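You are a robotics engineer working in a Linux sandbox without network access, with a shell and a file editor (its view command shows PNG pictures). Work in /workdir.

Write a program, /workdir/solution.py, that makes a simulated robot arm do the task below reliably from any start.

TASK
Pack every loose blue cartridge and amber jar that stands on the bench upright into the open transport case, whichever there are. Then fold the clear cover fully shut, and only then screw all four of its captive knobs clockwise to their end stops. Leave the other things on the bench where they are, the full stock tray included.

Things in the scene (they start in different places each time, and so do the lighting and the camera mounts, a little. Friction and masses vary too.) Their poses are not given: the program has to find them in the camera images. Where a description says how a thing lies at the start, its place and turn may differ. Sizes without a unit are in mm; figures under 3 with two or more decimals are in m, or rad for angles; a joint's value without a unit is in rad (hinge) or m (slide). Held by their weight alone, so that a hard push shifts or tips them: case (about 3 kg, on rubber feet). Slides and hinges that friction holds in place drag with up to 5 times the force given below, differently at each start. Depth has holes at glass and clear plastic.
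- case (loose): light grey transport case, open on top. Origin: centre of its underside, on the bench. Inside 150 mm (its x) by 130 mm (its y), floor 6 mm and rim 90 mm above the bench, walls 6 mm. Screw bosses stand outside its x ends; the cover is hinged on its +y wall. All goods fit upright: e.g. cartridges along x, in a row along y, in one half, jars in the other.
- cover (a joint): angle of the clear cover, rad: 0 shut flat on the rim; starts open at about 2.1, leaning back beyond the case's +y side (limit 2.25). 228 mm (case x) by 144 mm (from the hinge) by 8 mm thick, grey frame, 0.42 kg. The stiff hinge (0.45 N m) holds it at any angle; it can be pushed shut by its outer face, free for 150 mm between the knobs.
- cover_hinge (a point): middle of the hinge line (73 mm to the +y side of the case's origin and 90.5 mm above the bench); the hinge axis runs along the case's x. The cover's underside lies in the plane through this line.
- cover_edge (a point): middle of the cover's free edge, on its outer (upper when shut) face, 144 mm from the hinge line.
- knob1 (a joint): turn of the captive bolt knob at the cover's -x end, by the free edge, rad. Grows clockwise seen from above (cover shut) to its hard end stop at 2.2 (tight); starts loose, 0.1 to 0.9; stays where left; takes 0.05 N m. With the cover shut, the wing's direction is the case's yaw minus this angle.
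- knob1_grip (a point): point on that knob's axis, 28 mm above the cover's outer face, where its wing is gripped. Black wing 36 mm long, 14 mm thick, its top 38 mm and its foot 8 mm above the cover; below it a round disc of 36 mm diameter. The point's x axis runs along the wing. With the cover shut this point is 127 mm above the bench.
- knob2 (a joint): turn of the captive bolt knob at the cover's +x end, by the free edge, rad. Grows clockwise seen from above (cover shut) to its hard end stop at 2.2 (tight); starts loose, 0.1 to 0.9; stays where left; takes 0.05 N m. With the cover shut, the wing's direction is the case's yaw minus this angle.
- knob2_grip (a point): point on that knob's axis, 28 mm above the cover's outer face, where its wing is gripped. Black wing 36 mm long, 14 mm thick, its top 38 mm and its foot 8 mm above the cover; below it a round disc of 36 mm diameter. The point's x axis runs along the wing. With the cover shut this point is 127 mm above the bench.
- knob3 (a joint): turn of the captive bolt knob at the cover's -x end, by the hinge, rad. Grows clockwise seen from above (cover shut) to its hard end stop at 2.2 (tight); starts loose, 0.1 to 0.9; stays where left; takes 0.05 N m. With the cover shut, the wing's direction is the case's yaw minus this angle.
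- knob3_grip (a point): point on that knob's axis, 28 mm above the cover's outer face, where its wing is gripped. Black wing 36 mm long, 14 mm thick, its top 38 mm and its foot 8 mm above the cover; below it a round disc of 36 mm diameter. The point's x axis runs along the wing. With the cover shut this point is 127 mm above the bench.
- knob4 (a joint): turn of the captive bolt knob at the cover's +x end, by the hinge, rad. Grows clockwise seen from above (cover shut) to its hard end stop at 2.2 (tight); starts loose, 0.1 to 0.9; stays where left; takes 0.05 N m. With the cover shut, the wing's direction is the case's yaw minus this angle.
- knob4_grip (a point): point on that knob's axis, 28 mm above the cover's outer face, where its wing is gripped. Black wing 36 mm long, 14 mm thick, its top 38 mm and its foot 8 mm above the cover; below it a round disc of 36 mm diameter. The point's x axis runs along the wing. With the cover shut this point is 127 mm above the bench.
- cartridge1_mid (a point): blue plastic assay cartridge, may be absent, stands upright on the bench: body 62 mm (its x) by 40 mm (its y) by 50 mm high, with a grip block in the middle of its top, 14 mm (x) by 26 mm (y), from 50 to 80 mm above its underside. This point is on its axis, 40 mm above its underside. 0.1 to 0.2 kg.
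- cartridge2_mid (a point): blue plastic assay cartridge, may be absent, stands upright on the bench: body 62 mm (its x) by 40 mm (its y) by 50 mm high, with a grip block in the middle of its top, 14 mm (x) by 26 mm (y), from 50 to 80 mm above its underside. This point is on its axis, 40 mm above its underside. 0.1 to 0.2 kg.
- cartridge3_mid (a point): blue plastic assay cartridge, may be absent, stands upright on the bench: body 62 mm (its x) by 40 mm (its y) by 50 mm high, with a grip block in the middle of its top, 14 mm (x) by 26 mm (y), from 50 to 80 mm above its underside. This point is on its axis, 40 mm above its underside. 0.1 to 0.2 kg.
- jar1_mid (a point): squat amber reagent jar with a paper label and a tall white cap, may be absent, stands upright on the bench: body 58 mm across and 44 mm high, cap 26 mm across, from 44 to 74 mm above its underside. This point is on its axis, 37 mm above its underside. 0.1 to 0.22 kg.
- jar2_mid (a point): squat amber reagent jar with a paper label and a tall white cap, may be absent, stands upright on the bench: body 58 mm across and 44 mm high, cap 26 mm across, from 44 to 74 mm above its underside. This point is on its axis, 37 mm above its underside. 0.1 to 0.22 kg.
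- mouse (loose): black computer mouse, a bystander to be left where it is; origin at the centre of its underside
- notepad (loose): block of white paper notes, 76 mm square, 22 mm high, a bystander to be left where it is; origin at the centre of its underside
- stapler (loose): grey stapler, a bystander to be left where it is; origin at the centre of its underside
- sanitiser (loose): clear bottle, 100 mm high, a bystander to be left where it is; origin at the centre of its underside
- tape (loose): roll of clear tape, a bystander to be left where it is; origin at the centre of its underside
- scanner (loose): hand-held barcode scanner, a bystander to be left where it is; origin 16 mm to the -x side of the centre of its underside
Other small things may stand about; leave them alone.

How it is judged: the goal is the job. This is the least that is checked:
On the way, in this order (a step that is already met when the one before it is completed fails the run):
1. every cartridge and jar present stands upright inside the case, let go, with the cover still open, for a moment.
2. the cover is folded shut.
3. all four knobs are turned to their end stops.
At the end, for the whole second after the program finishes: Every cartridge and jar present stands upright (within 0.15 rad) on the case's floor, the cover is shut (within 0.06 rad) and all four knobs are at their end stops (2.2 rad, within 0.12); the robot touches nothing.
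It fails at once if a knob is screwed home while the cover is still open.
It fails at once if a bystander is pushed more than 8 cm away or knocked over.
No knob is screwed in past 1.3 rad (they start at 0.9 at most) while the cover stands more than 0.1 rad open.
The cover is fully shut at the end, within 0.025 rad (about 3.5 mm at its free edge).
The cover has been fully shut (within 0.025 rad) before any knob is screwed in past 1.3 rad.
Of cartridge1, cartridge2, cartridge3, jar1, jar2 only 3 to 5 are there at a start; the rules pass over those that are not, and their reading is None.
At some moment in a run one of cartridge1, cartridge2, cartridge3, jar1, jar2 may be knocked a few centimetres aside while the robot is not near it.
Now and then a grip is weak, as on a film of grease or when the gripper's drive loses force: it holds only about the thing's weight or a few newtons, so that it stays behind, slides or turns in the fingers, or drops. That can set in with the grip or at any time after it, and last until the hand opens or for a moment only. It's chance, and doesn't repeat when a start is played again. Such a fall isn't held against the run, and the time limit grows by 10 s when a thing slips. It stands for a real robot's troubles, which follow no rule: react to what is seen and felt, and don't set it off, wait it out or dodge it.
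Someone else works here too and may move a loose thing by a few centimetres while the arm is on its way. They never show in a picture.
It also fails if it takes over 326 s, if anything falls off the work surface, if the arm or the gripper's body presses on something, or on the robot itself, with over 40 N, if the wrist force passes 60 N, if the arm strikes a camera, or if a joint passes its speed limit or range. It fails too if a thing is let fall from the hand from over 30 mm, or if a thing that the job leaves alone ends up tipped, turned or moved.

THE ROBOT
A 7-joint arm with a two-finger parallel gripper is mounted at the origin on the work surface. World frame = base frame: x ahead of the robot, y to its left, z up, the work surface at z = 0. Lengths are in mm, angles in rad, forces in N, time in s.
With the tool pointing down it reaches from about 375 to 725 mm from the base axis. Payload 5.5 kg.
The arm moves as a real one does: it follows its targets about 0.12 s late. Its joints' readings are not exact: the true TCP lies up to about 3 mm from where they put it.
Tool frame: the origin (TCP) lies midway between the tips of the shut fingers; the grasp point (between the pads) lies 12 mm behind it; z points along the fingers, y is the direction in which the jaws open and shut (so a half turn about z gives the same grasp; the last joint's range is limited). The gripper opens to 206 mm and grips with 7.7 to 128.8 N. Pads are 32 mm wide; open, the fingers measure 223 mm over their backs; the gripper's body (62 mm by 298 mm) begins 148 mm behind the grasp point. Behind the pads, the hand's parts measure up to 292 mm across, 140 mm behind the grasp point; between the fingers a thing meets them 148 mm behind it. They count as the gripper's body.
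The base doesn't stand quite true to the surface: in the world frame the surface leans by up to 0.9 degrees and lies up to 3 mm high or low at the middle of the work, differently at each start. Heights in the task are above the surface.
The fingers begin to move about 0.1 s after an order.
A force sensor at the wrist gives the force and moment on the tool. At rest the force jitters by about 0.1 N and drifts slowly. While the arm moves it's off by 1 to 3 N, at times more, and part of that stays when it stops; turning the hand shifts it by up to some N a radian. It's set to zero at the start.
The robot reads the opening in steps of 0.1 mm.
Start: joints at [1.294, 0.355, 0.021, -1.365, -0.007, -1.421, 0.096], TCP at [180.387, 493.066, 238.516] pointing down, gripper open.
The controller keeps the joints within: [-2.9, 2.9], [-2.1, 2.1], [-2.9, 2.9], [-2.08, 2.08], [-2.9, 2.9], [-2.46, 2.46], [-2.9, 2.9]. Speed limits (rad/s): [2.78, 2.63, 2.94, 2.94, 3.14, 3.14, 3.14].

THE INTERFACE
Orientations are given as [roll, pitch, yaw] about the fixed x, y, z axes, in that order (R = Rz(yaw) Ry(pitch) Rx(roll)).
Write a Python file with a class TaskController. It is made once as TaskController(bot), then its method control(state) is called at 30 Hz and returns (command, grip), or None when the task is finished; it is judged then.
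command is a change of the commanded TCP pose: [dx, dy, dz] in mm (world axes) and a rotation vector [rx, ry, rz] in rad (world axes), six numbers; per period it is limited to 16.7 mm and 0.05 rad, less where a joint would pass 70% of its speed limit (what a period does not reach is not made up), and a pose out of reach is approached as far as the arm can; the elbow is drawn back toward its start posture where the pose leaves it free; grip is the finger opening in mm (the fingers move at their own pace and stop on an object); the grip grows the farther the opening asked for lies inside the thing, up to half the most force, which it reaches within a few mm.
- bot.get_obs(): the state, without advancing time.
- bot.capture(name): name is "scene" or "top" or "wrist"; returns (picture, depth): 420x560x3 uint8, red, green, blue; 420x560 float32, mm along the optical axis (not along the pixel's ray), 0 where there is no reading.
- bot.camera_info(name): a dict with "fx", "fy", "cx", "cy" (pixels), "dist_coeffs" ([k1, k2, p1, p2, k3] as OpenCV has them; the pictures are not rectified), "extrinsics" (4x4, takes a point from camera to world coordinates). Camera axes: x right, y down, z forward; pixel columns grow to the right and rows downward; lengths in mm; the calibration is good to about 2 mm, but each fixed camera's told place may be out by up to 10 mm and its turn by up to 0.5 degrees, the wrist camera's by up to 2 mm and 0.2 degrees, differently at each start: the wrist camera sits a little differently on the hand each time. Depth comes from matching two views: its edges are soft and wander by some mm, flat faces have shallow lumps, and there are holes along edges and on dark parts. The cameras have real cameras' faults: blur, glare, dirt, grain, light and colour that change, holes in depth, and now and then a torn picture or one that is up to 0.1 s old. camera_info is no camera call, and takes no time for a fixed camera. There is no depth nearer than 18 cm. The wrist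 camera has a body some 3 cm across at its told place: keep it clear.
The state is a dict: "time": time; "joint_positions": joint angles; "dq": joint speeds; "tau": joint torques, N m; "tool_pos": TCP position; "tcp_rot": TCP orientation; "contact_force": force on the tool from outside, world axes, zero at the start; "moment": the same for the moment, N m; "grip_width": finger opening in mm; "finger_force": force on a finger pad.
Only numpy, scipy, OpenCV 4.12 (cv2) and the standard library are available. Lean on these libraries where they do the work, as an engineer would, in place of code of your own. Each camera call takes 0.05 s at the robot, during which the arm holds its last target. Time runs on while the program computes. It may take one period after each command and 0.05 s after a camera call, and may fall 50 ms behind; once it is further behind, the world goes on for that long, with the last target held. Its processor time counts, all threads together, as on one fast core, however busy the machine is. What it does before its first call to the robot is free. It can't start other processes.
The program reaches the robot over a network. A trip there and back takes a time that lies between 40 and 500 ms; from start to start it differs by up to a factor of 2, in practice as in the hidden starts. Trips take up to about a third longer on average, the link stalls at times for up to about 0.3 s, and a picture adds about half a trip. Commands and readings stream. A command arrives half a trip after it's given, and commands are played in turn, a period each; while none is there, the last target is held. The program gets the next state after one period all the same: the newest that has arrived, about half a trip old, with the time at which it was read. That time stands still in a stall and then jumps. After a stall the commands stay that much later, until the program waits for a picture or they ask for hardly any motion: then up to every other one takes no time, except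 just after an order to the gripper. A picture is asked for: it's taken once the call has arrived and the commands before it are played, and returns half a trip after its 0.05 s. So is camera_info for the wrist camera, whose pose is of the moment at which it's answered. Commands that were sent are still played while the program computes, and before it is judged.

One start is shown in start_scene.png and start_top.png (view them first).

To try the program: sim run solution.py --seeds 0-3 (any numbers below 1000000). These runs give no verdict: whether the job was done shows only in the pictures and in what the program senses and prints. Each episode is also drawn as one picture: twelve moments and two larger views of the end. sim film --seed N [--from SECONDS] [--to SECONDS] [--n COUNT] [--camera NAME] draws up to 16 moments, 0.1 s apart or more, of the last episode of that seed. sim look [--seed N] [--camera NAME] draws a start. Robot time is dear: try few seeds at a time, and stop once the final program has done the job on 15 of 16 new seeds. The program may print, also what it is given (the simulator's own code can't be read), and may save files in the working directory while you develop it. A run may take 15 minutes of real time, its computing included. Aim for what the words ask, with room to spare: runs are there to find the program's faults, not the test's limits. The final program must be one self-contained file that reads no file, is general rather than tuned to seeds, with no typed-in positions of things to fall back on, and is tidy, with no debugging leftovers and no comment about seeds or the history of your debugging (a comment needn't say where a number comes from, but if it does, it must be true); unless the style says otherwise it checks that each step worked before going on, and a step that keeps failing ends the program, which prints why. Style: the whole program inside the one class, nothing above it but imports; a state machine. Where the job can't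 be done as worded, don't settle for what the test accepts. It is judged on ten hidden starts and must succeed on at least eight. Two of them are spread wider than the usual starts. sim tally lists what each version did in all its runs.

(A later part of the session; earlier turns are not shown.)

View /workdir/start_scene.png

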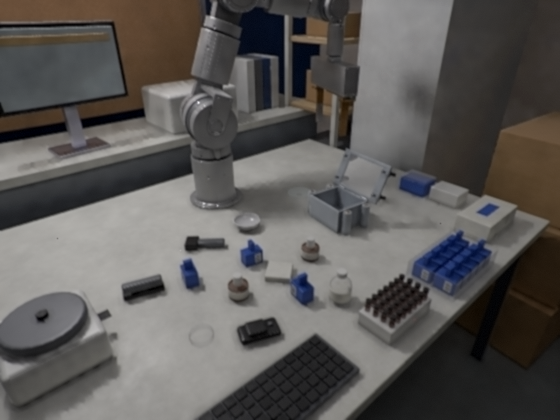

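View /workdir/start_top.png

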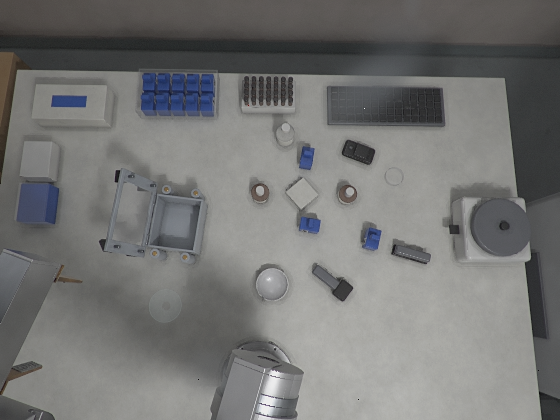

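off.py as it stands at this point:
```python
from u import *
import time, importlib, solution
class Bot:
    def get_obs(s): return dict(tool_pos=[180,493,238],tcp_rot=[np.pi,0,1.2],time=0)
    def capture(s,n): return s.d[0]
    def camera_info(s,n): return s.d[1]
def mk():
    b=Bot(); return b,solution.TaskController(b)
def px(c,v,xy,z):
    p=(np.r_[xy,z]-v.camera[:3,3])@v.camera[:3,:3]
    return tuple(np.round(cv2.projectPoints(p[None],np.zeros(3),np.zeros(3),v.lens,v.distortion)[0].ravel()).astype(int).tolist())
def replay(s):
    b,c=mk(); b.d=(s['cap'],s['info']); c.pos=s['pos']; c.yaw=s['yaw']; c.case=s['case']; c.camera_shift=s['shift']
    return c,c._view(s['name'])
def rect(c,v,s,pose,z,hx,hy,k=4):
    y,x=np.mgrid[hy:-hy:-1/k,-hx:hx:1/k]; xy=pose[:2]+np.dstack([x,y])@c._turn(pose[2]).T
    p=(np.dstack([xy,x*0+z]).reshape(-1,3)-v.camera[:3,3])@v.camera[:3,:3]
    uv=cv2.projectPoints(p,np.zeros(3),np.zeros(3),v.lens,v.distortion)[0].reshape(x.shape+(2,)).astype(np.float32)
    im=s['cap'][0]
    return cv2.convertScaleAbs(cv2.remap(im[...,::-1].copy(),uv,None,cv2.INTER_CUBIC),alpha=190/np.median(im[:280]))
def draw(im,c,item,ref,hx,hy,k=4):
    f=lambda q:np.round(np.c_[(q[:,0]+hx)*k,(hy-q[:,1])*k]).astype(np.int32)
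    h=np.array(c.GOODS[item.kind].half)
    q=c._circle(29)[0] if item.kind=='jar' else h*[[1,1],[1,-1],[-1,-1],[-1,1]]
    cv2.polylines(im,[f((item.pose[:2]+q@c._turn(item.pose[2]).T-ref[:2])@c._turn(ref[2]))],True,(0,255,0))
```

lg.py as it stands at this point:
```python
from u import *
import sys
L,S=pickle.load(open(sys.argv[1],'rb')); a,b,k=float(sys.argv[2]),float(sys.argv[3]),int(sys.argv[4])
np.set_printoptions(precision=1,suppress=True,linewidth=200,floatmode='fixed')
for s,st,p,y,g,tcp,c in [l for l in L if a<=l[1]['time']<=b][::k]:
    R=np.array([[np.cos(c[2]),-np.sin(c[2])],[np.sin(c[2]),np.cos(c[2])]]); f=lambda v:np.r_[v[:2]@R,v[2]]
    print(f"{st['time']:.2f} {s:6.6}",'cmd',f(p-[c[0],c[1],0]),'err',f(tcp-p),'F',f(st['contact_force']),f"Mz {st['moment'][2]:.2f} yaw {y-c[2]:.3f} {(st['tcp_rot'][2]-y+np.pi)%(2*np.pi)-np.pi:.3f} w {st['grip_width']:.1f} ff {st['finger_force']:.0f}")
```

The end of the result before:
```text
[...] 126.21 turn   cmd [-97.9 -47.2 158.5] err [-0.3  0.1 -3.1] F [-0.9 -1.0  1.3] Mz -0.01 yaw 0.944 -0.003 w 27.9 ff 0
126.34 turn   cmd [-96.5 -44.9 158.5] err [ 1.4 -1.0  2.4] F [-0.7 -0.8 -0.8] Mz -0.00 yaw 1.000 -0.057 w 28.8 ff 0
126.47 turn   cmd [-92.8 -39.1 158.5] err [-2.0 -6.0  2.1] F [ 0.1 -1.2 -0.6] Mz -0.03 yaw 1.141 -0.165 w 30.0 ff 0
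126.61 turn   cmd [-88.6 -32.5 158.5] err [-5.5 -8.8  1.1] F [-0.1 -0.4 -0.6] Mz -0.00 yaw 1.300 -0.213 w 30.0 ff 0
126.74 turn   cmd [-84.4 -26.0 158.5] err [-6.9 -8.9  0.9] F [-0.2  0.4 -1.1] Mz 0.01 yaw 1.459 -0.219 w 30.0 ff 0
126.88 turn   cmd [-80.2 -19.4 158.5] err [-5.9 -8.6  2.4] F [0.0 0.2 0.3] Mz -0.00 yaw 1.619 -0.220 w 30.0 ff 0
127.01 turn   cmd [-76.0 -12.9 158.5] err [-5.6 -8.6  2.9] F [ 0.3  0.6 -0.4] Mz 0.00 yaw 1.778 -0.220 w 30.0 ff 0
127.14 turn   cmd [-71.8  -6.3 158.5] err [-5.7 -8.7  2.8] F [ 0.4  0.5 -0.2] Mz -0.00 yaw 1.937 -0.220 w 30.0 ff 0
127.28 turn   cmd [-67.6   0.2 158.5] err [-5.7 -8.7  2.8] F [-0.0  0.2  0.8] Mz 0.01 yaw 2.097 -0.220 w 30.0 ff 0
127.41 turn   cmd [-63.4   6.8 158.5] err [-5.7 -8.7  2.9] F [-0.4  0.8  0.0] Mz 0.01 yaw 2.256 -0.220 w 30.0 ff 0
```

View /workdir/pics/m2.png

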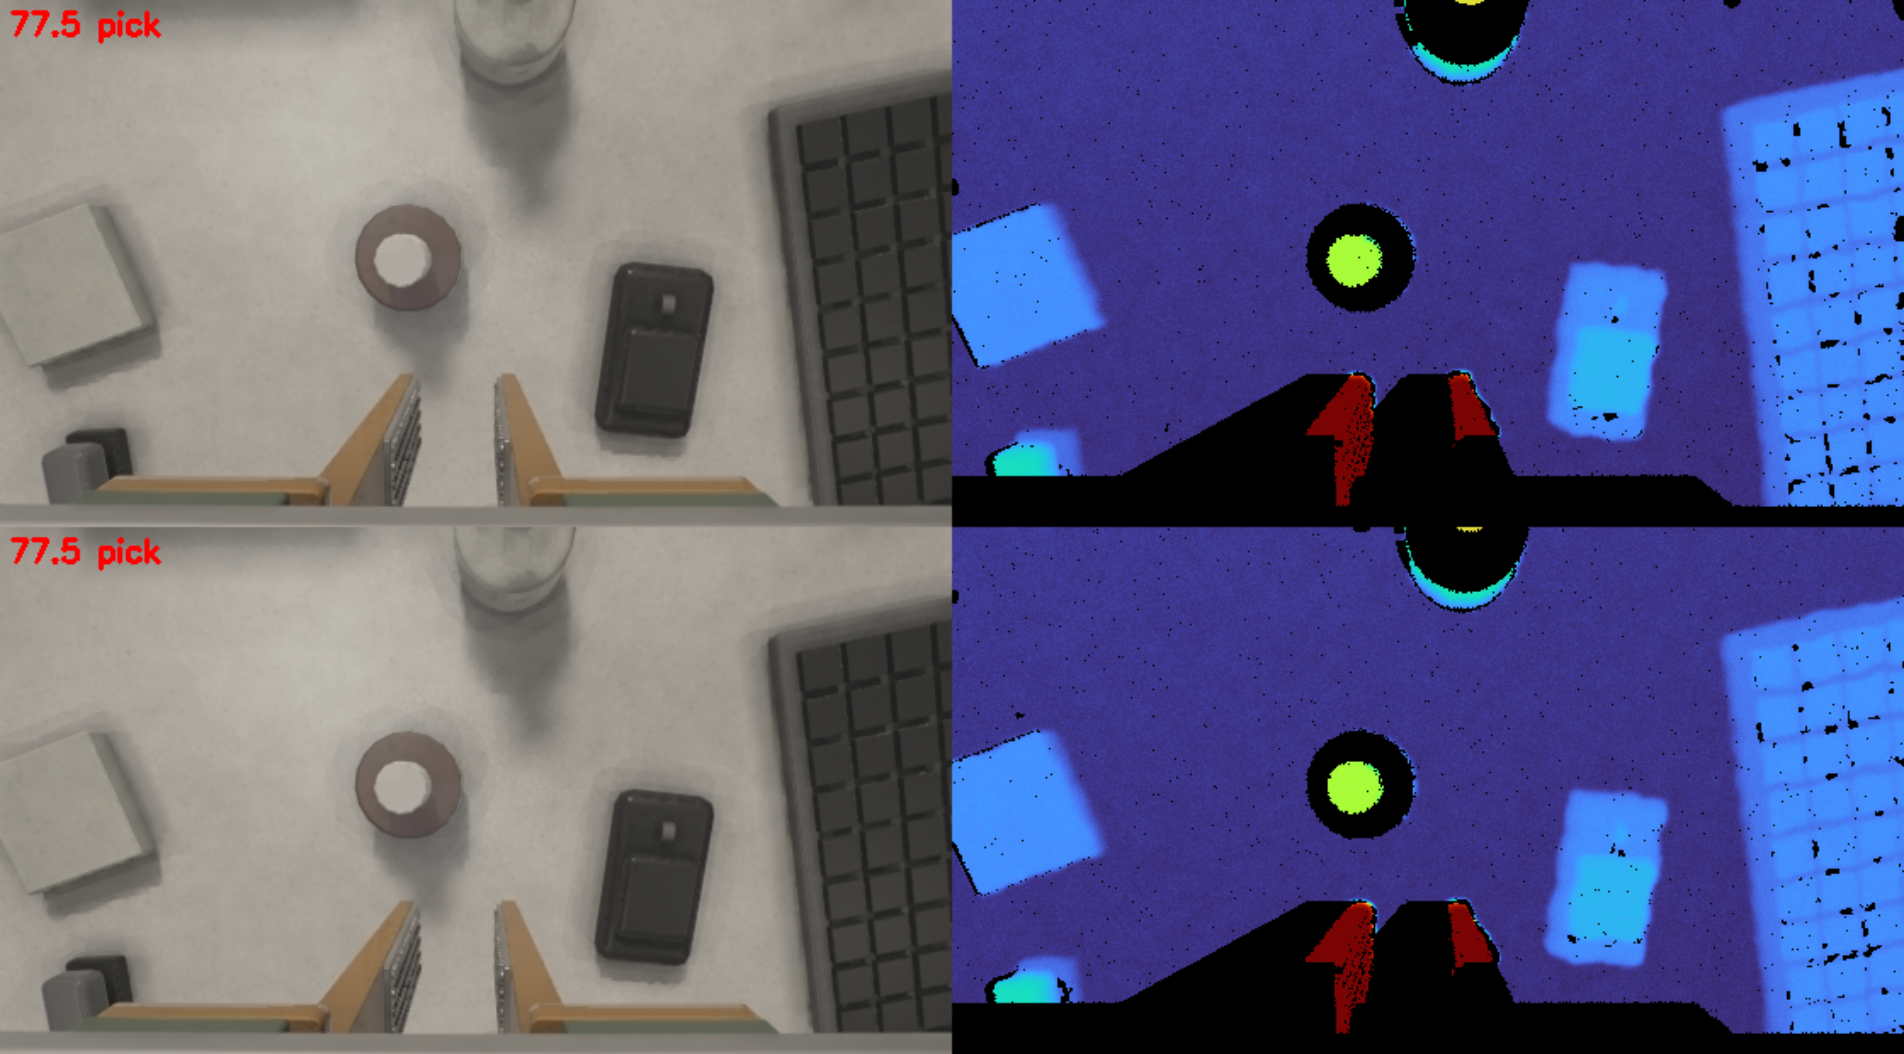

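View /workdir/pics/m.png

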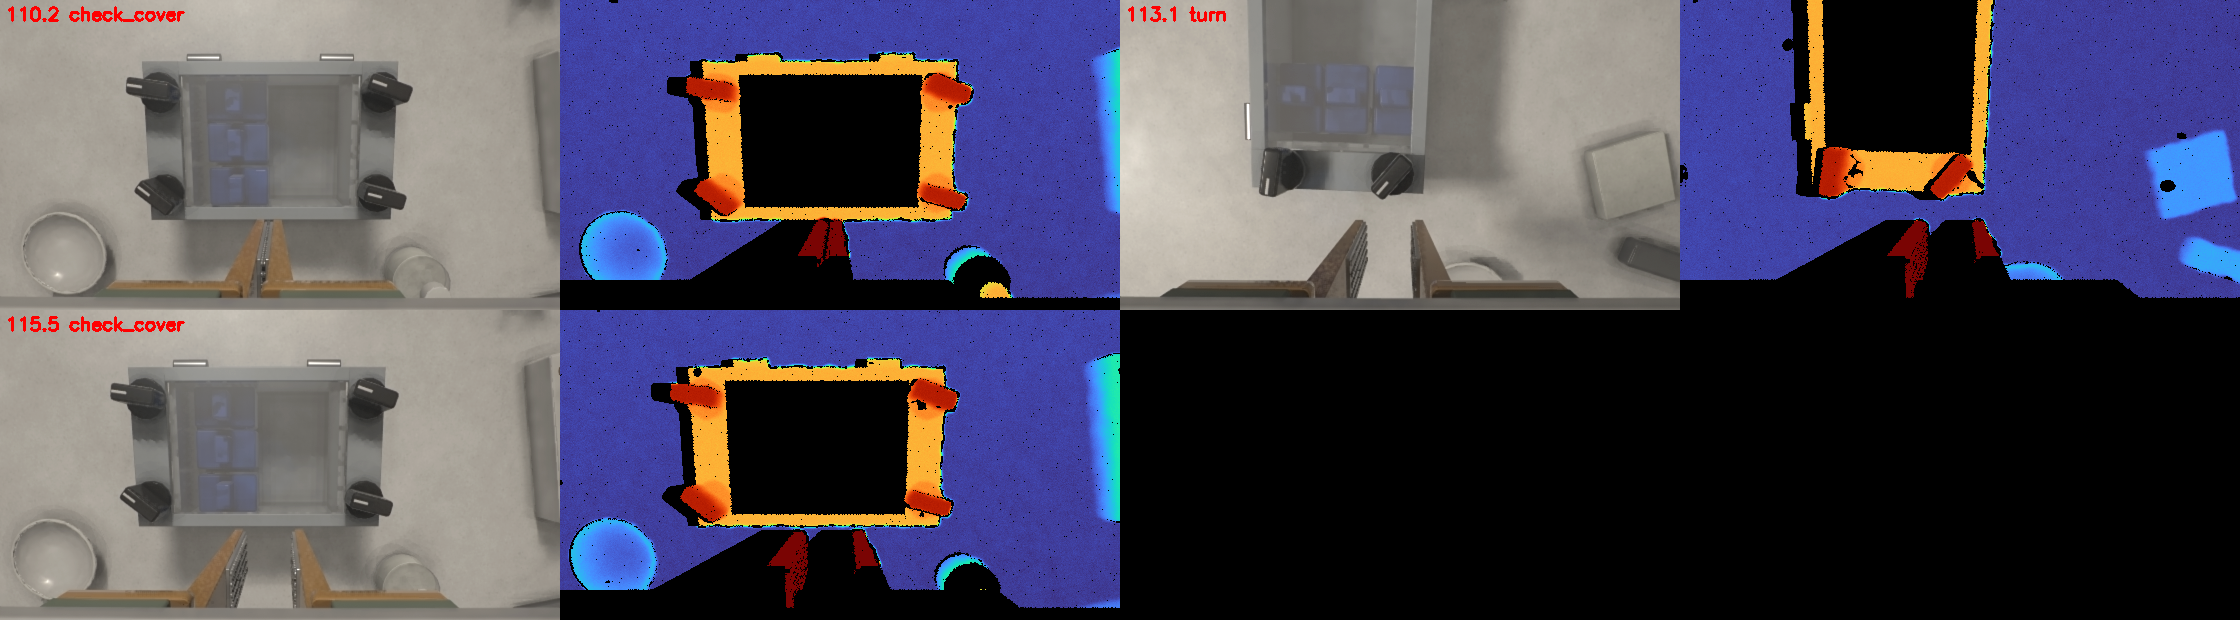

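```bash
cd /workdir; f=data/run_20497*; cat > a8.py <<'E'
from off import *
L,S=pickle.load(open(glob.glob('data/run_20497*')[0],'rb'))
F=np.array([np.linalg.norm(l[1]['contact_force']) for l in L])
for i in range(3,len(F)-3):
    if F[i]>20 and F[i]==F[max(i-20,0):i+20].max(): print(L[i][0],L[i][1]['time'],L[i][1]['contact_force'],L[i][5][2])
for s in S:
    c,v=replay(s)
    if abs(s['t']-77.5)<.1: print('jar',v.warmth[150,217],v.warmth[152,237],v.grey[150,217],s['cap'][0][150,217],s['cap'][0][150,190],s['cap'][0][152,237])
    if s['state']=='pick': print('blue',np.percentile(v.warmth,0.3))
    if abs(s['t']-110.2)<.1:
        top=98.5
        for pixels in c._blobs((v.height > top - 8.0) & (v.height < 156), 2000, close=3):
            level = np.abs(v.height[pixels] - top - 4.0) < 12.0
            print(cv2.minAreaRect(v.xy[pixels][level]))
            level = np.abs(v.height[pixels] - top) < 3.0
            print(cv2.minAreaRect(v.xy[pixels][level]))
E
python3 a8.py;  python3 lg.py $f 17 20.4 3
```

```text
pick 38.8 [-8.195  5.652 47.983] 54.395028354495814
place 48.75 [-1.748  3.563 22.109] 60.552898860358226
place 71.5833 [-1.447  3.378 31.37 ] 60.79826267625849
close 108.8667 [-3.268  1.628 20.495] 99.01918263753988
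turn 123.0417 [-6.837  5.404 20.213] 114.2436791134236
turn 124.775 [-9.869 -3.128 38.228] 113.96844690751583
turn 134.2333 [-13.386   5.814  23.517] 114.21808427431992
turn 136.5667 [-7.724 -2.51  39.997] 113.9817079756042
turn 145.1583 [-7.432  2.548 27.393] 113.64065814453733
turn 147.6583 [-21.375  -0.473  42.336] 113.36207709446856
turn 160.05 [-17.833   0.021  33.788] 113.9272993959701
blue -0.34522498
blue -0.348842
blue -0.3240253
jar 0.048025586 -0.0051301825 0.634891 [88 78 72] [140 136 129] [137 133 125]
blue -0.02602339
jar 0.0468983 -0.0049223728 0.6375452 [88 78 72] [140 136 128] [137 133 125]
blue -0.026205845
blue -0.023030978
blue -0.023367094
((548.7970581054688, 33.786399841308594), (151.97378540039062, 245.66976928710938), 78.06851959228516)
((547.9407958984375, 33.671234130859375), (148.78749084472656, 241.59681701660156), 78.04173278808594)
17.01 pick   cmd [  28.6 -149.3   96.0] err [3.3 0.4 9.7] F [1.2 0.4 0.2] Mz 0.00 yaw 1.884 -0.000 w 30.0 ff 0
17.11 pick   cmd [  28.6 -149.3   92.0] err [1.7 0.3 8.7] F [ 0.2  0.7 -0.1] Mz 0.00 yaw 1.884 -0.000 w 30.0 ff 0
17.21 pick   cmd [  28.6 -149.3   88.0] err [-0.7  0.1  7.6] F [-0.6  0.5 -0.6] Mz 0.01 yaw 1.884 -0.000 w 30.0 ff 0
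17.31 pick   cmd [  28.6 -149.3   84.2] err [-1.7  0.0  7.3] F [-0.1  0.4 -0.0] Mz 0.00 yaw 1.884 -0.000 w 30.0 ff 0
17.41 pick   cmd [  28.6 -149.3   82.3] err [-1.4 -0.0  5.4] F [-0.2  0.6 -0.2] Mz -0.00 yaw 1.884 -0.000 w 30.0 ff 0
17.51 pick   cmd [  28.6 -149.3   80.8] err [-0.9  0.0  3.4] F [ 0.4  0.2 -0.8] Mz -0.00 yaw 1.884 -0.000 w 30.0 ff 0
17.61 pick   cmd [  28.6 -149.3   79.3] err [-0.6  0.0  2.8] F [0.3 0.2 0.1] Mz 0.00 yaw 1.884 0.000 w 30.0 ff 0
17.71 pick   cmd [  28.6 -149.3   77.8] err [0.1 0.0 3.2] F [ 0.4 -0.2 -0.1] Mz 0.00 yaw 1.884 -0.000 w 30.0 ff 0
17.81 pick   cmd [  28.6 -149.3   76.3] err [0.4 0.0 3.4] F [0.0 0.4 0.3] Mz 0.00 yaw 1.884 -0.000 w 30.0 ff 0
17.91 pick   cmd [  28.6 -149.3   74.8] err [ 0.2 -0.0  3.3] F [-0.1  0.1  0.3] Mz 0.00 yaw 1.884 -0.000 w 30.0 ff 0
18.01 pick   cmd [  28.6 -149.3   72.0] err [-0.1 -0.0  4.5] F [0.0 0.1 0.2] Mz 0.01 yaw 1.884 -0.000 w 30.0 ff 0
18.11 pick   cmd [  28.6 -149.3   68.5] err [-0.1 -0.0  6.3] F [-0.0  0.5  0.5] Mz 0.01 yaw 1.884 -0.000 w 30.0 ff 0
18.21 pick   cmd [  28.6 -149.3   65.0] err [0.2 0.0 7.1] F [0.5 0.3 0.5] Mz 0.01 yaw 1.884 -0.000 w 30.0 ff 0
18.31 pick   cmd [  28.6 -149.3   61.5] err [-0.0  0.0  6.8] F [0.2 0.8 0.3] Mz 0.02 yaw 1.884 -0.000 w 30.0 ff 0
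18.41 pick   cmd [  28.6 -149.3   58.0] err [-0.4 -0.0  6.5] F [-0.0  0.5  0.1] Mz 0.00 yaw 1.884 -0.000 w 30.0 ff 0
18.51 pick   cmd [  28.6 -149.3   55.2] err [-0.4 -0.0  5.8] F [ 0.2  0.7 -0.5] Mz 0.02 yaw 1.884 -0.000 w 30.0 ff 0
18.61 pick   cmd [  28.6 -149.3   54.8] err [-0.2 -0.0  2.8] F [-0.1  0.2 -0.4] Mz 0.00 yaw 1.884 -0.000 w 30.0 ff 0
18.71 pick   cmd [  28.6 -149.3   54.8] err [-0.5 -0.0  0.3] F [ 0.2  0.3 -0.4] Mz 0.01 yaw 1.884 -0.000 w 30.0 ff 0
18.81 pick   cmd [  28.6 -149.3   54.8] err [-0.7 -0.0 -0.2] F [ 0.1  0.3 -0.1] Mz 0.01 yaw 1.884 -0.000 w 30.0 ff 0
18.91 pick   cmd [  28.6 -149.3   54.8] err [-0.8 -0.1 -0.1] F [ 0.1  0.3 -0.1] Mz 0.01 yaw 1.884 -0.000 w 30.0 ff 0
18.97 pick   cmd [  28.6 -149.3   54.8] err [-0.9 -0.1 -0.1] F [ 0.1  0.7 -0.3] Mz 0.00 yaw 1.884 -0.000 w 24.4 ff 0
18.97 pick   cmd [  28.6 -149.3   54.8] err [-0.9 -0.1 -0.1] F [ 0.1  0.7 -0.3] Mz 0.00 yaw 1.884 -0.000 w 24.4 ff 0
19.21 pick   cmd [  28.6 -149.3   54.8] err [-1.2 -0.1 -0.0] F [-0.1  0.7 -1.2] Mz 0.00 yaw 1.884 -0.000 w 13.8 ff 55
19.31 pick   cmd [  28.6 -149.3   54.9] err [-1.2  0.1 -0.1] F [ 0.1  0.7 -1.2] Mz 0.00 yaw 1.884 0.000 w 13.8 ff 55
19.41 pick   cmd [  28.6 -149.3   58.3] err [-1.2  0.0 -3.5] F [-0.3  0.5 -0.4] Mz 0.01 yaw 1.884 0.000 w 13.8 ff 55
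19.51 pick   cmd [  28.6 -149.3   69.4] err [ -0.8  -0.1 -14.5] F [ 0.1  0.5 -1.5] Mz 0.00 yaw 1.884 -0.000 w 13.8 ff 55
19.61 pick   cmd [  28.6 -149.3   83.7] err [ -0.3  -0.1 -28.7] F [-0.3  0.3 -1.6] Mz 0.01 yaw 1.884 -0.000 w 13.8 ff 55
19.71 pick   cmd [  28.6 -149.3   98.1] err [  1.0   0.2 -42.3] F [ 1.3  0.0 -1.7] Mz -0.01 yaw 1.884 -0.000 w 13.8 ff 55
19.81 pick   cmd [  28.6 -149.3  112.5] err [ -1.7   0.2 -51.4] F [-0.6  0.3 -3.8] Mz 0.01 yaw 1.884 -0.000 w 13.8 ff 55
19.91 pick   cmd [  28.6 -149.3  126.9] err [ -1.5   0.1 -51.6] F [-1.0  0.2 -2.5] Mz 0.01 yaw 1.884 -0.000 w 13.8 ff 55
20.01 pick   cmd [  28.6 -149.3  141.3] err [  0.9   0.2 -49.1] F [ 0.3 -0.8 -0.8] Mz -0.00 yaw 1.884 -0.000 w 13.8 ff 55
20.11 pick   cmd [  28.6 -149.3  155.8] err [  1.3   0.2 -48.3] F [ 0.1  0.4 -1.3] Mz 0.00 yaw 1.884 -0.000 w 13.8 ff 55
20.21 pick   cmd [  28.6 -149.3  168.6] err [  0.9   0.1 -46.8] F [ 0.2  1.0 -1.6] Mz 0.00 yaw 1.884 0.000 w 13.8 ff 55
20.31 pick   cmd [  28.6 -149.3  174.5] err [  0.5   0.5 -38.4] F [ 0.4 -0.1 -1.1] Mz -0.00 yaw 1.884 0.001 w 13.8 ff 55
```

```bash
cd /workdir; f=data/run_20497*; python3 lg.py $f 37.9 39.3 1; python3 lg.py $f 70.6 72 2; python3 lg.py $f 143 148 4; cat > a9.py <<'E'
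from off import *
L,S=pickle.load(open(glob.glob('data/run_20497*')[0],'rb'))
t=np.array([l[1]['time'] for l in L]); d=np.round(np.diff(t)*30); print(np.unique(d,return_counts=True)); print(t[:-1][(d==0)])
E
python3 a9.py
```

```text
37.90 pick   cmd [ -74.2 -162.6   56.0] err [-0.3 -0.2  9.9] F [-1.2 -0.9  0.8] Mz -0.01 yaw 0.044 -0.000 w 30.0 ff 0
37.93 pick   cmd [ -74.2 -162.6   55.3] err [-0.4 -0.2  9.4] F [-1.2 -1.0  0.3] Mz -0.01 yaw 0.044 -0.000 w 30.0 ff 0
37.97 pick   cmd [ -74.2 -162.6   54.9] err [-0.4 -0.3  8.5] F [-1.0 -0.7  0.5] Mz -0.03 yaw 0.044 -0.000 w 30.0 ff 0
38.00 pick   cmd [ -74.2 -162.6   54.9] err [-0.4 -0.4  7.4] F [-1.1 -0.9  0.7] Mz -0.02 yaw 0.044 -0.000 w 30.0 ff 0
38.03 pick   cmd [ -74.2 -162.6   54.9] err [-0.4 -0.4  6.2] F [-1.0 -1.1  0.0] Mz -0.02 yaw 0.044 -0.000 w 30.0 ff 0
38.07 pick   cmd [ -74.2 -162.6   54.9] err [-0.4 -0.5  5.1] F [-0.6 -1.1 -0.1] Mz -0.01 yaw 0.044 -0.000 w 30.0 ff 0
38.10 pick   cmd [ -74.2 -162.6   54.9] err [-0.4 -0.6  4.0] F [-0.9 -1.3 -0.5] Mz -0.02 yaw 0.044 -0.001 w 30.0 ff 0
38.13 pick   cmd [ -74.2 -162.6   54.9] err [-0.4 -0.6  2.9] F [-0.7 -0.9 -0.5] Mz -0.01 yaw 0.044 -0.001 w 30.0 ff 0
38.17 pick   cmd [ -74.2 -162.6   54.9] err [-0.4 -0.6  1.9] F [-1.1 -0.8 -0.7] Mz -0.02 yaw 0.044 -0.001 w 30.0 ff 0
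38.20 pick   cmd [ -74.2 -162.6   54.9] err [-0.6 -0.6  1.1] F [-1.1 -0.8 -1.1] Mz -0.01 yaw 0.044 -0.001 w 30.0 ff 0
38.23 pick   cmd [ -74.2 -162.6   54.9] err [-0.7 -0.6  0.4] F [-1.0 -1.4 -0.5] Mz -0.01 yaw 0.044 -0.000 w 30.0 ff 0
38.27 pick   cmd [ -74.2 -162.6   54.9] err [-0.9 -0.5  0.1] F [-1.2 -1.3 -0.5] Mz -0.02 yaw 0.044 -0.000 w 30.0 ff 0
38.30 pick   cmd [ -74.2 -162.6   54.9] err [-0.9 -0.4 -0.0] F [-1.4 -1.0 -0.3] Mz -0.01 yaw 0.044 -0.000 w 30.0 ff 0
38.33 pick   cmd [ -74.2 -162.6   54.9] err [-0.8 -0.3 -0.1] F [-1.1 -1.0  0.1] Mz -0.03 yaw 0.044 -0.000 w 30.0 ff 0
38.37 pick   cmd [ -74.2 -162.6   54.9] err [-0.7 -0.2 -0.1] F [-1.0 -0.9 -0.0] Mz -0.01 yaw 0.044 -0.000 w 30.0 ff 0
38.40 pick   cmd [ -74.2 -162.6   54.9] err [-0.6 -0.1 -0.2] F [-0.9 -1.0  0.0] Mz -0.02 yaw 0.044 -0.000 w 30.0 ff 0
38.43 pick   cmd [ -74.2 -162.6   54.9] err [-0.5  0.0 -0.2] F [-0.9 -1.1  0.1] Mz -0.01 yaw 0.044 0.000 w 30.0 ff 0
38.47 pick   cmd [ -74.2 -162.6   54.9] err [-0.5  0.1 -0.2] F [-1.0 -1.3 -0.2] Mz -0.02 yaw 0.044 0.000 w 28.2 ff 0
38.50 pick   cmd [ -74.2 -162.6   54.9] err [-0.4  0.2 -0.3] F [-1.2 -1.2 -0.1] Mz -0.02 yaw 0.044 0.000 w 22.9 ff 0
38.53 pick   cmd [ -74.2 -162.6   54.9] err [-0.4  0.3 -0.3] F [-1.1 -1.0 -0.1] Mz -0.02 yaw 0.044 0.000 w 17.8 ff 0
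38.57 pick   cmd [ -74.2 -162.6   54.9] err [-0.3  0.4 -0.4] F [-0.9 -1.2 -0.1] Mz -0.01 yaw 0.044 0.000 w 15.1 ff 0
38.60 pick   cmd [ -74.2 -162.6   54.9] err [-0.3  0.5 -0.5] F [-1.9 -1.9  8.2] Mz 0.02 yaw 0.044 0.001 w 13.8 ff 24
38.63 pick   cmd [ -74.2 -162.6   54.9] err [-0.4  0.5 -0.5] F [-2.7  0.8 19.3] Mz 0.02 yaw 0.044 0.000 w 13.8 ff 54
38.67 pick   cmd [ -74.2 -162.6   54.9] err [-0.3  0.5 -0.5] F [-5.4  1.8 27.6] Mz 0.04 yaw 0.044 0.000 w 13.8 ff 55
38.70 pick   cmd [ -74.2 -162.6   54.9] err [-0.3  0.5 -0.5] F [-8.3  2.6 35.4] Mz 0.03 yaw 0.044 0.000 w 13.8 ff 55
38.73 pick   cmd [ -74.2 -162.6   55.0] err [-0.2  0.4 -0.6] F [-7.6  3.1 38.4] Mz 0.02 yaw 0.044 0.000 w 13.8 ff 55
38.77 pick   cmd [ -74.2 -162.6   55.5] err [-0.2  0.4 -1.1] F [-8.4  3.3 43.6] Mz 0.02 yaw 0.044 0.000 w 13.8 ff 55
38.80 pick   cmd [ -74.2 -162.6   56.5] err [-0.2  0.4 -2.2] F [-9.2  3.8 48.0] Mz 0.02 yaw 0.044 0.000 w 13.8 ff 55
38.83 pick   cmd [ -74.2 -162.6   58.5] err [-0.1  0.4 -4.1] F [-8.0  2.8 41.8] Mz 0.02 yaw 0.044 0.000 w 13.8 ff 55
38.87 pick   cmd [ -74.2 -162.6   61.5] err [-0.1  0.4 -7.1] F [-7.2  1.6 34.0] Mz -0.01 yaw 0.044 0.000 w 13.8 ff 55
38.90 pick   cmd [ -74.2 -162.6   65.4] err [ -0.0   0.3 -11.0] F [-7.1  1.4 32.1] Mz -0.00 yaw 0.044 0.000 w 13.8 ff 55
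38.93 pick   cmd [ -74.2 -162.6   70.0] err [  0.1   0.3 -15.5] F [-7.1  1.4 33.4] Mz -0.01 yaw 0.044 0.000 w 13.8 ff 55
38.97 pick   cmd [ -74.2 -162.6   74.9] err [  0.1   0.3 -20.4] F [-6.9  1.0 30.8] Mz 0.02 yaw 0.044 0.000 w 13.8 ff 55
39.00 pick   cmd [ -74.2 -162.6   79.8] err [  0.2   0.3 -25.4] F [-4.6 -0.2 17.3] Mz 0.01 yaw 0.044 0.000 w 13.8 ff 55
39.03 pick   cmd [ -74.2 -162.6   84.8] err [  0.2   0.3 -30.3] F [-1.4 -0.7 -1.9] Mz -0.01 yaw 0.044 0.000 w 13.8 ff 55
39.07 pick   cmd [ -74.2 -162.6   89.8] err [  0.5   0.4 -35.0] F [-0.9 -0.6 -2.1] Mz -0.02 yaw 0.044 -0.000 w 13.8 ff 55
39.10 pick   cmd [ -74.2 -162.6   94.8] err [  0.2   0.4 -39.2] F [ 1.8 -0.7 -3.0] Mz -0.02 yaw 0.044 -0.000 w 13.8 ff 55
39.13 pick   cmd [ -74.2 -162.6   99.8] err [ -1.5   0.2 -42.8] F [ 0.5 -0.4 -3.5] Mz -0.01 yaw 0.044 -0.001 w 13.8 ff 55
39.17 pick   cmd [ -74.2 -162.6  104.7] err [ -3.9   0.0 -45.2] F [-2.1 -0.9 -4.2] Mz -0.03 yaw 0.044 -0.001 w 13.8 ff 55
39.20 pick   cmd [ -74.2 -162.6  109.7] err [ -5.6  -0.1 -46.5] F [-3.0 -1.0 -3.4] Mz -0.02 yaw 0.044 -0.001 w 13.8 ff 55
39.23 pick   cmd [ -74.2 -162.6  114.7] err [ -6.0  -0.2 -46.9] F [-2.3 -1.0 -2.7] Mz -0.01 yaw 0.044 -0.001 w 13.8 ff 55
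39.27 pick   cmd [ -74.2 -162.6  119.7] err [ -5.4  -0.2 -46.6] F [-2.1 -0.7 -2.8] Mz -0.02 yaw 0.044 -0.001 w 13.8 ff 55
39.30 pick   cmd [ -74.2 -162.6  124.7] err [ -4.2  -0.2 -46.0] F [-1.2 -1.1 -2.0] Mz -0.01 yaw 0.044 -0.001 w 13.8 ff 55
70.62 place  cmd [-36.0  -0.6  72.6] err [-0.2 -0.1  7.8] F [ 0.5 -0.4 -1.2] Mz -0.01 yaw 1.571 -0.000 w 13.8 ff 55
70.68 place  cmd [-36.0  -0.6  70.3] err [0.0 0.0 7.9] F [ 0.3 -0.5 -0.9] Mz -0.00 yaw 1.571 -0.000 w 13.8 ff 55
70.75 place  cmd [-36.0  -0.6  68.0] err [0.1 0.1 7.9] F [ 0.4 -0.1 -1.0] Mz 0.00 yaw 1.571 -0.000 w 13.8 ff 55
70.82 place  cmd [-36.0  -0.6  65.6] err [0.2 0.1 7.9] F [ 0.1 -0.2 -1.1] Mz -0.01 yaw 1.571 -0.000 w 13.8 ff 55
70.88 place  cmd [-36.0  -0.6  63.5] err [0.2 0.1 7.7] F [ 0.1 -0.3 -0.7] Mz 0.00 yaw 1.571 -0.000 w 13.8 ff 55
70.95 place  cmd [-36.0  -0.6  62.5] err [0.1 0.0 6.3] F [ 0.2 -0.3 -0.7] Mz 0.00 yaw 1.571 -0.000 w 13.8 ff 55
71.02 place  cmd [-36.0  -0.6  62.1] err [0.1 0.0 4.4] F [ 0.1 -0.2 -1.7] Mz -0.00 yaw 1.571 -0.000 w 13.8 ff 55
71.08 place  cmd [-36.0  -0.6  61.7] err [-0.1 -0.1  2.6] F [ 0.5  0.2 -2.0] Mz 0.00 yaw 1.571 -0.000 w 13.8 ff 55
71.15 place  cmd [-36.0  -0.6  61.3] err [-0.5 -0.2  1.5] F [ 0.1  0.2 -1.9] Mz -0.00 yaw 1.571 -0.000 w 13.8 ff 55
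71.22 place  cmd [-36.0  -0.6  60.9] err [-0.6 -0.2  1.2] F [ 0.1  0.1 -1.5] Mz 0.01 yaw 1.571 -0.000 w 13.8 ff 55
71.28 place  cmd [-36.0  -0.6  60.5] err [-0.3 -0.1  1.5] F [ 0.3  0.1 -1.2] Mz 0.00 yaw 1.571 -0.000 w 13.8 ff 55
71.35 place  cmd [-36.0  -0.6  60.1] err [-0.1 -0.0  1.7] F [ 0.0  0.0 -1.1] Mz 0.01 yaw 1.571 -0.000 w 13.8 ff 55
71.42 place  cmd [-36.0  -0.6  59.7] err [0.0 0.0 1.8] F [-0.4  0.1 -1.3] Mz -0.01 yaw 1.571 -0.000 w 13.8 ff 55
71.48 place  cmd [-36.0  -0.6  59.3] err [0.1 0.0 1.8] F [-0.2  0.6 -1.3] Mz 0.01 yaw 1.571 -0.000 w 13.8 ff 55
71.55 place  cmd [-36.0  -0.6  61.3] err [ 0.3  0.1 -0.5] F [-3.2  2.2 29.1] Mz 0.01 yaw 1.571 0.000 w 13.8 ff 55
71.62 place  cmd [-36.0  -0.6  61.3] err [ 0.3  0.1 -0.5] F [-3.7  2.2 30.7] Mz 0.03 yaw 1.571 0.000 w 13.8 ff 55
71.68 place  cmd [-36.0  -0.6  61.3] err [ 0.2  0.0 -0.5] F [-0.6  2.4 22.7] Mz 0.00 yaw 1.571 0.000 w 13.8 ff 56
71.75 place  cmd [-36.0  -0.6  61.3] err [-0.0 -0.0 -0.6] F [-2.3 -0.6 -1.8] Mz 0.01 yaw 1.571 0.000 w 15.6 ff 0
71.82 place  cmd [-36.0  -0.6  61.3] err [-0.0  0.0 -0.5] F [0.8 0.5 0.7] Mz -0.00 yaw 1.571 0.000 w 24.4 ff 0
71.88 place  cmd [-36.0  -0.6  61.3] err [-0.1 -0.1 -0.5] F [-0.3 -0.1  0.0] Mz 0.01 yaw 1.571 -0.000 w 27.0 ff 0
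71.95 place  cmd [-36.0  -0.6  61.3] err [-0.2 -0.1 -0.5] F [ 0.0 -0.0  0.3] Mz -0.00 yaw 1.571 -0.000 w 27.8 ff 0
143.03 turn   cmd [ 97.8  42.4 139.5] err [1.6 0.7 7.5] F [-1.2 -0.8  0.2] Mz 0.01 yaw -0.272 -0.000 w 30.0 ff 0
143.16 turn   cmd [ 97.8  42.4 137.6] err [0.7 0.3 4.3] F [-1.4 -0.8 -0.7] Mz -0.02 yaw -0.272 -0.000 w 30.0 ff 0
143.29 turn   cmd [ 97.8  42.4 135.8] err [-0.3 -0.1  3.1] F [-1.7 -1.1 -0.9] Mz -0.01 yaw -0.272 -0.000 w 30.0 ff 0
143.43 turn   cmd [ 97.8  42.4 133.9] err [0.0 0.0 3.2] F [-1.3 -0.7 -0.1] Mz -0.02 yaw -0.272 -0.000 w 30.0 ff 0
143.56 turn   cmd [ 97.8  42.4 132.0] err [0.3 0.1 3.5] F [-1.8 -1.0  0.5] Mz -0.02 yaw -0.272 -0.000 w 30.0 ff 0
143.69 turn   cmd [ 97.8  42.4 129.9] err [0.1 0.0 3.3] F [-1.3 -1.1 -0.3] Mz -0.02 yaw -0.272 -0.000 w 30.0 ff 0
143.82 turn   cmd [ 97.8  42.4 125.9] err [-0.1 -0.1  5.3] F [-1.6 -0.6  0.1] Mz -0.01 yaw -0.272 -0.000 w 30.0 ff 0
143.96 turn   cmd [ 97.8  42.4 121.9] err [0.2 0.1 6.1] F [-1.3 -0.7 -0.1] Mz -0.01 yaw -0.272 -0.000 w 30.0 ff 0
144.09 turn   cmd [ 97.8  42.4 117.9] err [-0.2 -0.1  5.7] F [-1.4 -0.5 -0.4] Mz -0.01 yaw -0.272 -0.000 w 30.0 ff 0
144.22 turn   cmd [ 97.8  42.4 114.6] err [-0.3 -0.1  5.0] F [-1.6 -0.8 -0.1] Mz -0.00 yaw -0.272 -0.000 w 30.0 ff 0
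144.36 turn   cmd [ 97.8  42.4 114.5] err [-0.2 -0.1  1.3] F [-1.1 -0.6 -0.4] Mz -0.03 yaw -0.272 -0.000 w 30.0 ff 0
144.49 turn   cmd [ 97.8  42.4 114.5] err [-0.5 -0.2 -0.1] F [-1.3 -0.9 -0.4] Mz -0.02 yaw -0.272 -0.000 w 30.0 ff 0
144.62 turn   cmd [ 97.8  42.4 114.5] err [-0.0  0.0 -0.2] F [-1.0 -0.9 -0.1] Mz -0.01 yaw -0.272 -0.000 w 30.0 ff 0
144.76 turn   cmd [ 97.8  42.4 114.5] err [ 0.3  0.5 -0.5] F [0.6 9.9 4.8] Mz -0.16 yaw -0.272 -0.000 w 15.1 ff 5
144.89 turn   cmd [ 97.8  42.4 114.5] err [ 0.5  0.8 -0.7] F [-4.6  1.6 17.6] Mz -0.20 yaw -0.272 -0.000 w 13.8 ff 56
145.03 turn   cmd [ 97.8  42.4 114.5] err [ 0.6  0.8 -0.8] F [-9.0  1.1 26.2] Mz -0.15 yaw -0.306 0.033 w 13.8 ff 56
145.16 turn   cmd [ 97.8  42.4 114.5] err [ 0.7  0.7 -0.9] F [-7.8  0.9 27.4] Mz 0.23 yaw -0.392 0.102 w 13.8 ff 56
145.29 turn   cmd [ 97.8  42.4 114.5] err [ 0.4  0.5 -0.7] F [ 2.2  9.7 15.5] Mz 0.19 yaw -0.512 0.156 w 13.8 ff 56
145.43 turn   cmd [ 97.8  42.4 114.5] err [ 0.3 -1.4 -0.5] F [0.5 5.7 5.1] Mz 0.20 yaw -0.632 0.165 w 13.8 ff 56
145.56 turn   cmd [ 97.8  42.4 114.5] err [ 0.4 -1.5 -0.7] F [-11.5   3.4  15.6] Mz 0.25 yaw -0.752 0.166 w 13.8 ff 56
145.69 turn   cmd [ 97.8  42.4 114.5] err [ 0.4 -1.5 -0.7] F [-11.6   2.5  13.2] Mz 0.24 yaw -0.872 0.166 w 13.8 ff 56
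145.82 turn   cmd [ 97.8  42.4 114.5] err [ 0.3 -1.5 -0.7] F [-12.1   3.3  13.9] Mz 0.26 yaw -0.992 0.166 w 13.8 ff 56
145.96 turn   cmd [ 97.8  42.4 114.5] err [ 0.2 -1.6 -0.7] F [-12.7   4.1  14.1] Mz 0.25 yaw -1.112 0.166 w 13.8 ff 56
146.09 turn   cmd [ 97.8  42.4 114.5] err [ 0.1 -1.6 -0.7] F [-13.6   3.6  15.3] Mz 0.27 yaw -1.232 0.166 w 13.8 ff 56
146.22 turn   cmd [ 97.8  42.4 114.5] err [ 0.0 -1.6 -0.7] F [-13.1   3.7  15.6] Mz 0.26 yaw -1.352 0.165 w 13.8 ff 56
146.36 turn   cmd [ 97.8  42.4 114.5] err [-0.0 -1.6 -0.7] F [-13.9   3.6  17.0] Mz 0.26 yaw -1.472 0.165 w 13.8 ff 56
146.49 turn   cmd [ 97.8  42.4 114.5] err [-0.1 -1.6 -0.7] F [-14.4   3.1  16.5] Mz 0.27 yaw -1.592 0.165 w 13.8 ff 56
146.62 turn   cmd [ 97.8  42.4 114.5] err [-0.2 -1.6 -0.7] F [-14.8   4.9  17.2] Mz 0.27 yaw -1.712 0.165 w 13.8 ff 56
146.76 turn   cmd [ 97.8  42.4 114.5] err [-0.3 -1.6 -0.7] F [-14.4   4.7  17.1] Mz 0.27 yaw -1.832 0.165 w 13.8 ff 56
146.89 turn   cmd [ 97.8  42.4 114.5] err [-0.4 -1.6 -0.7] F [-14.4   5.1  17.7] Mz 0.27 yaw -1.951 0.164 w 13.8 ff 56
147.03 turn   cmd [ 97.8  42.4 114.5] err [-0.5 -1.6 -0.7] F [-14.7   5.5  18.3] Mz 0.28 yaw -2.040 0.134 w 13.8 ff 56
147.16 turn   cmd [ 97.8  42.4 114.5] err [-0.3 -1.7 -0.7] F [-13.2   5.3  16.4] Mz 0.26 yaw -2.099 0.092 w 13.8 ff 56
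147.29 turn   cmd [ 97.8  42.4 114.5] err [-0.2 -1.8 -0.7] F [-13.9   4.5  17.4] Mz 0.27 yaw -2.137 0.060 w 13.8 ff 56
147.43 turn   cmd [ 97.8  42.4 114.5] err [-0.2 -1.8 -0.7] F [-14.7   5.9  17.4] Mz 0.27 yaw -2.162 0.038 w 13.8 ff 56
147.56 turn   cmd [ 97.8  42.4 114.5] err [-0.2 -1.5 -0.9] F [-16.9  -3.5  29.3] Mz 0.28 yaw -2.182 0.028 w 13.8 ff 56
147.69 turn   cmd [ 97.8  42.4 114.5] err [-0.0 -1.4 -1.1] F [-20.8  -5.3  39.5] Mz 0.27 yaw -2.202 0.028 w 13.8 ff 56
147.82 turn   cmd [ 97.8  42.4 114.5] err [-0.2 -1.5 -1.0] F [-11.5  -3.4  34.2] Mz 0.25 yaw -2.222 0.027 w 13.8 ff 56
147.96 turn   cmd [ 97.8  42.4 114.5] err [-0.4 -1.6 -0.9] F [-4.4 -2.0 27.8] Mz 0.56 yaw -2.214 0.000 w 13.8 ff 56
(array([ 0.,  1.,  2.,  3.,  4.,  6.,  7.,  8.,  9., 10., 11., 13., 16.]), array([  20, 4724,    3,    2,    1,    6,    3,    9,    2,    4,    2,    2,    1]))
[ 18.967  18.967  18.967  18.967  18.967  24.242  32.467  32.475  34.467  34.467  34.467  40.367  40.383  69.667  91.575 128.125 128.125 128.125 128.125
 128.125]
```

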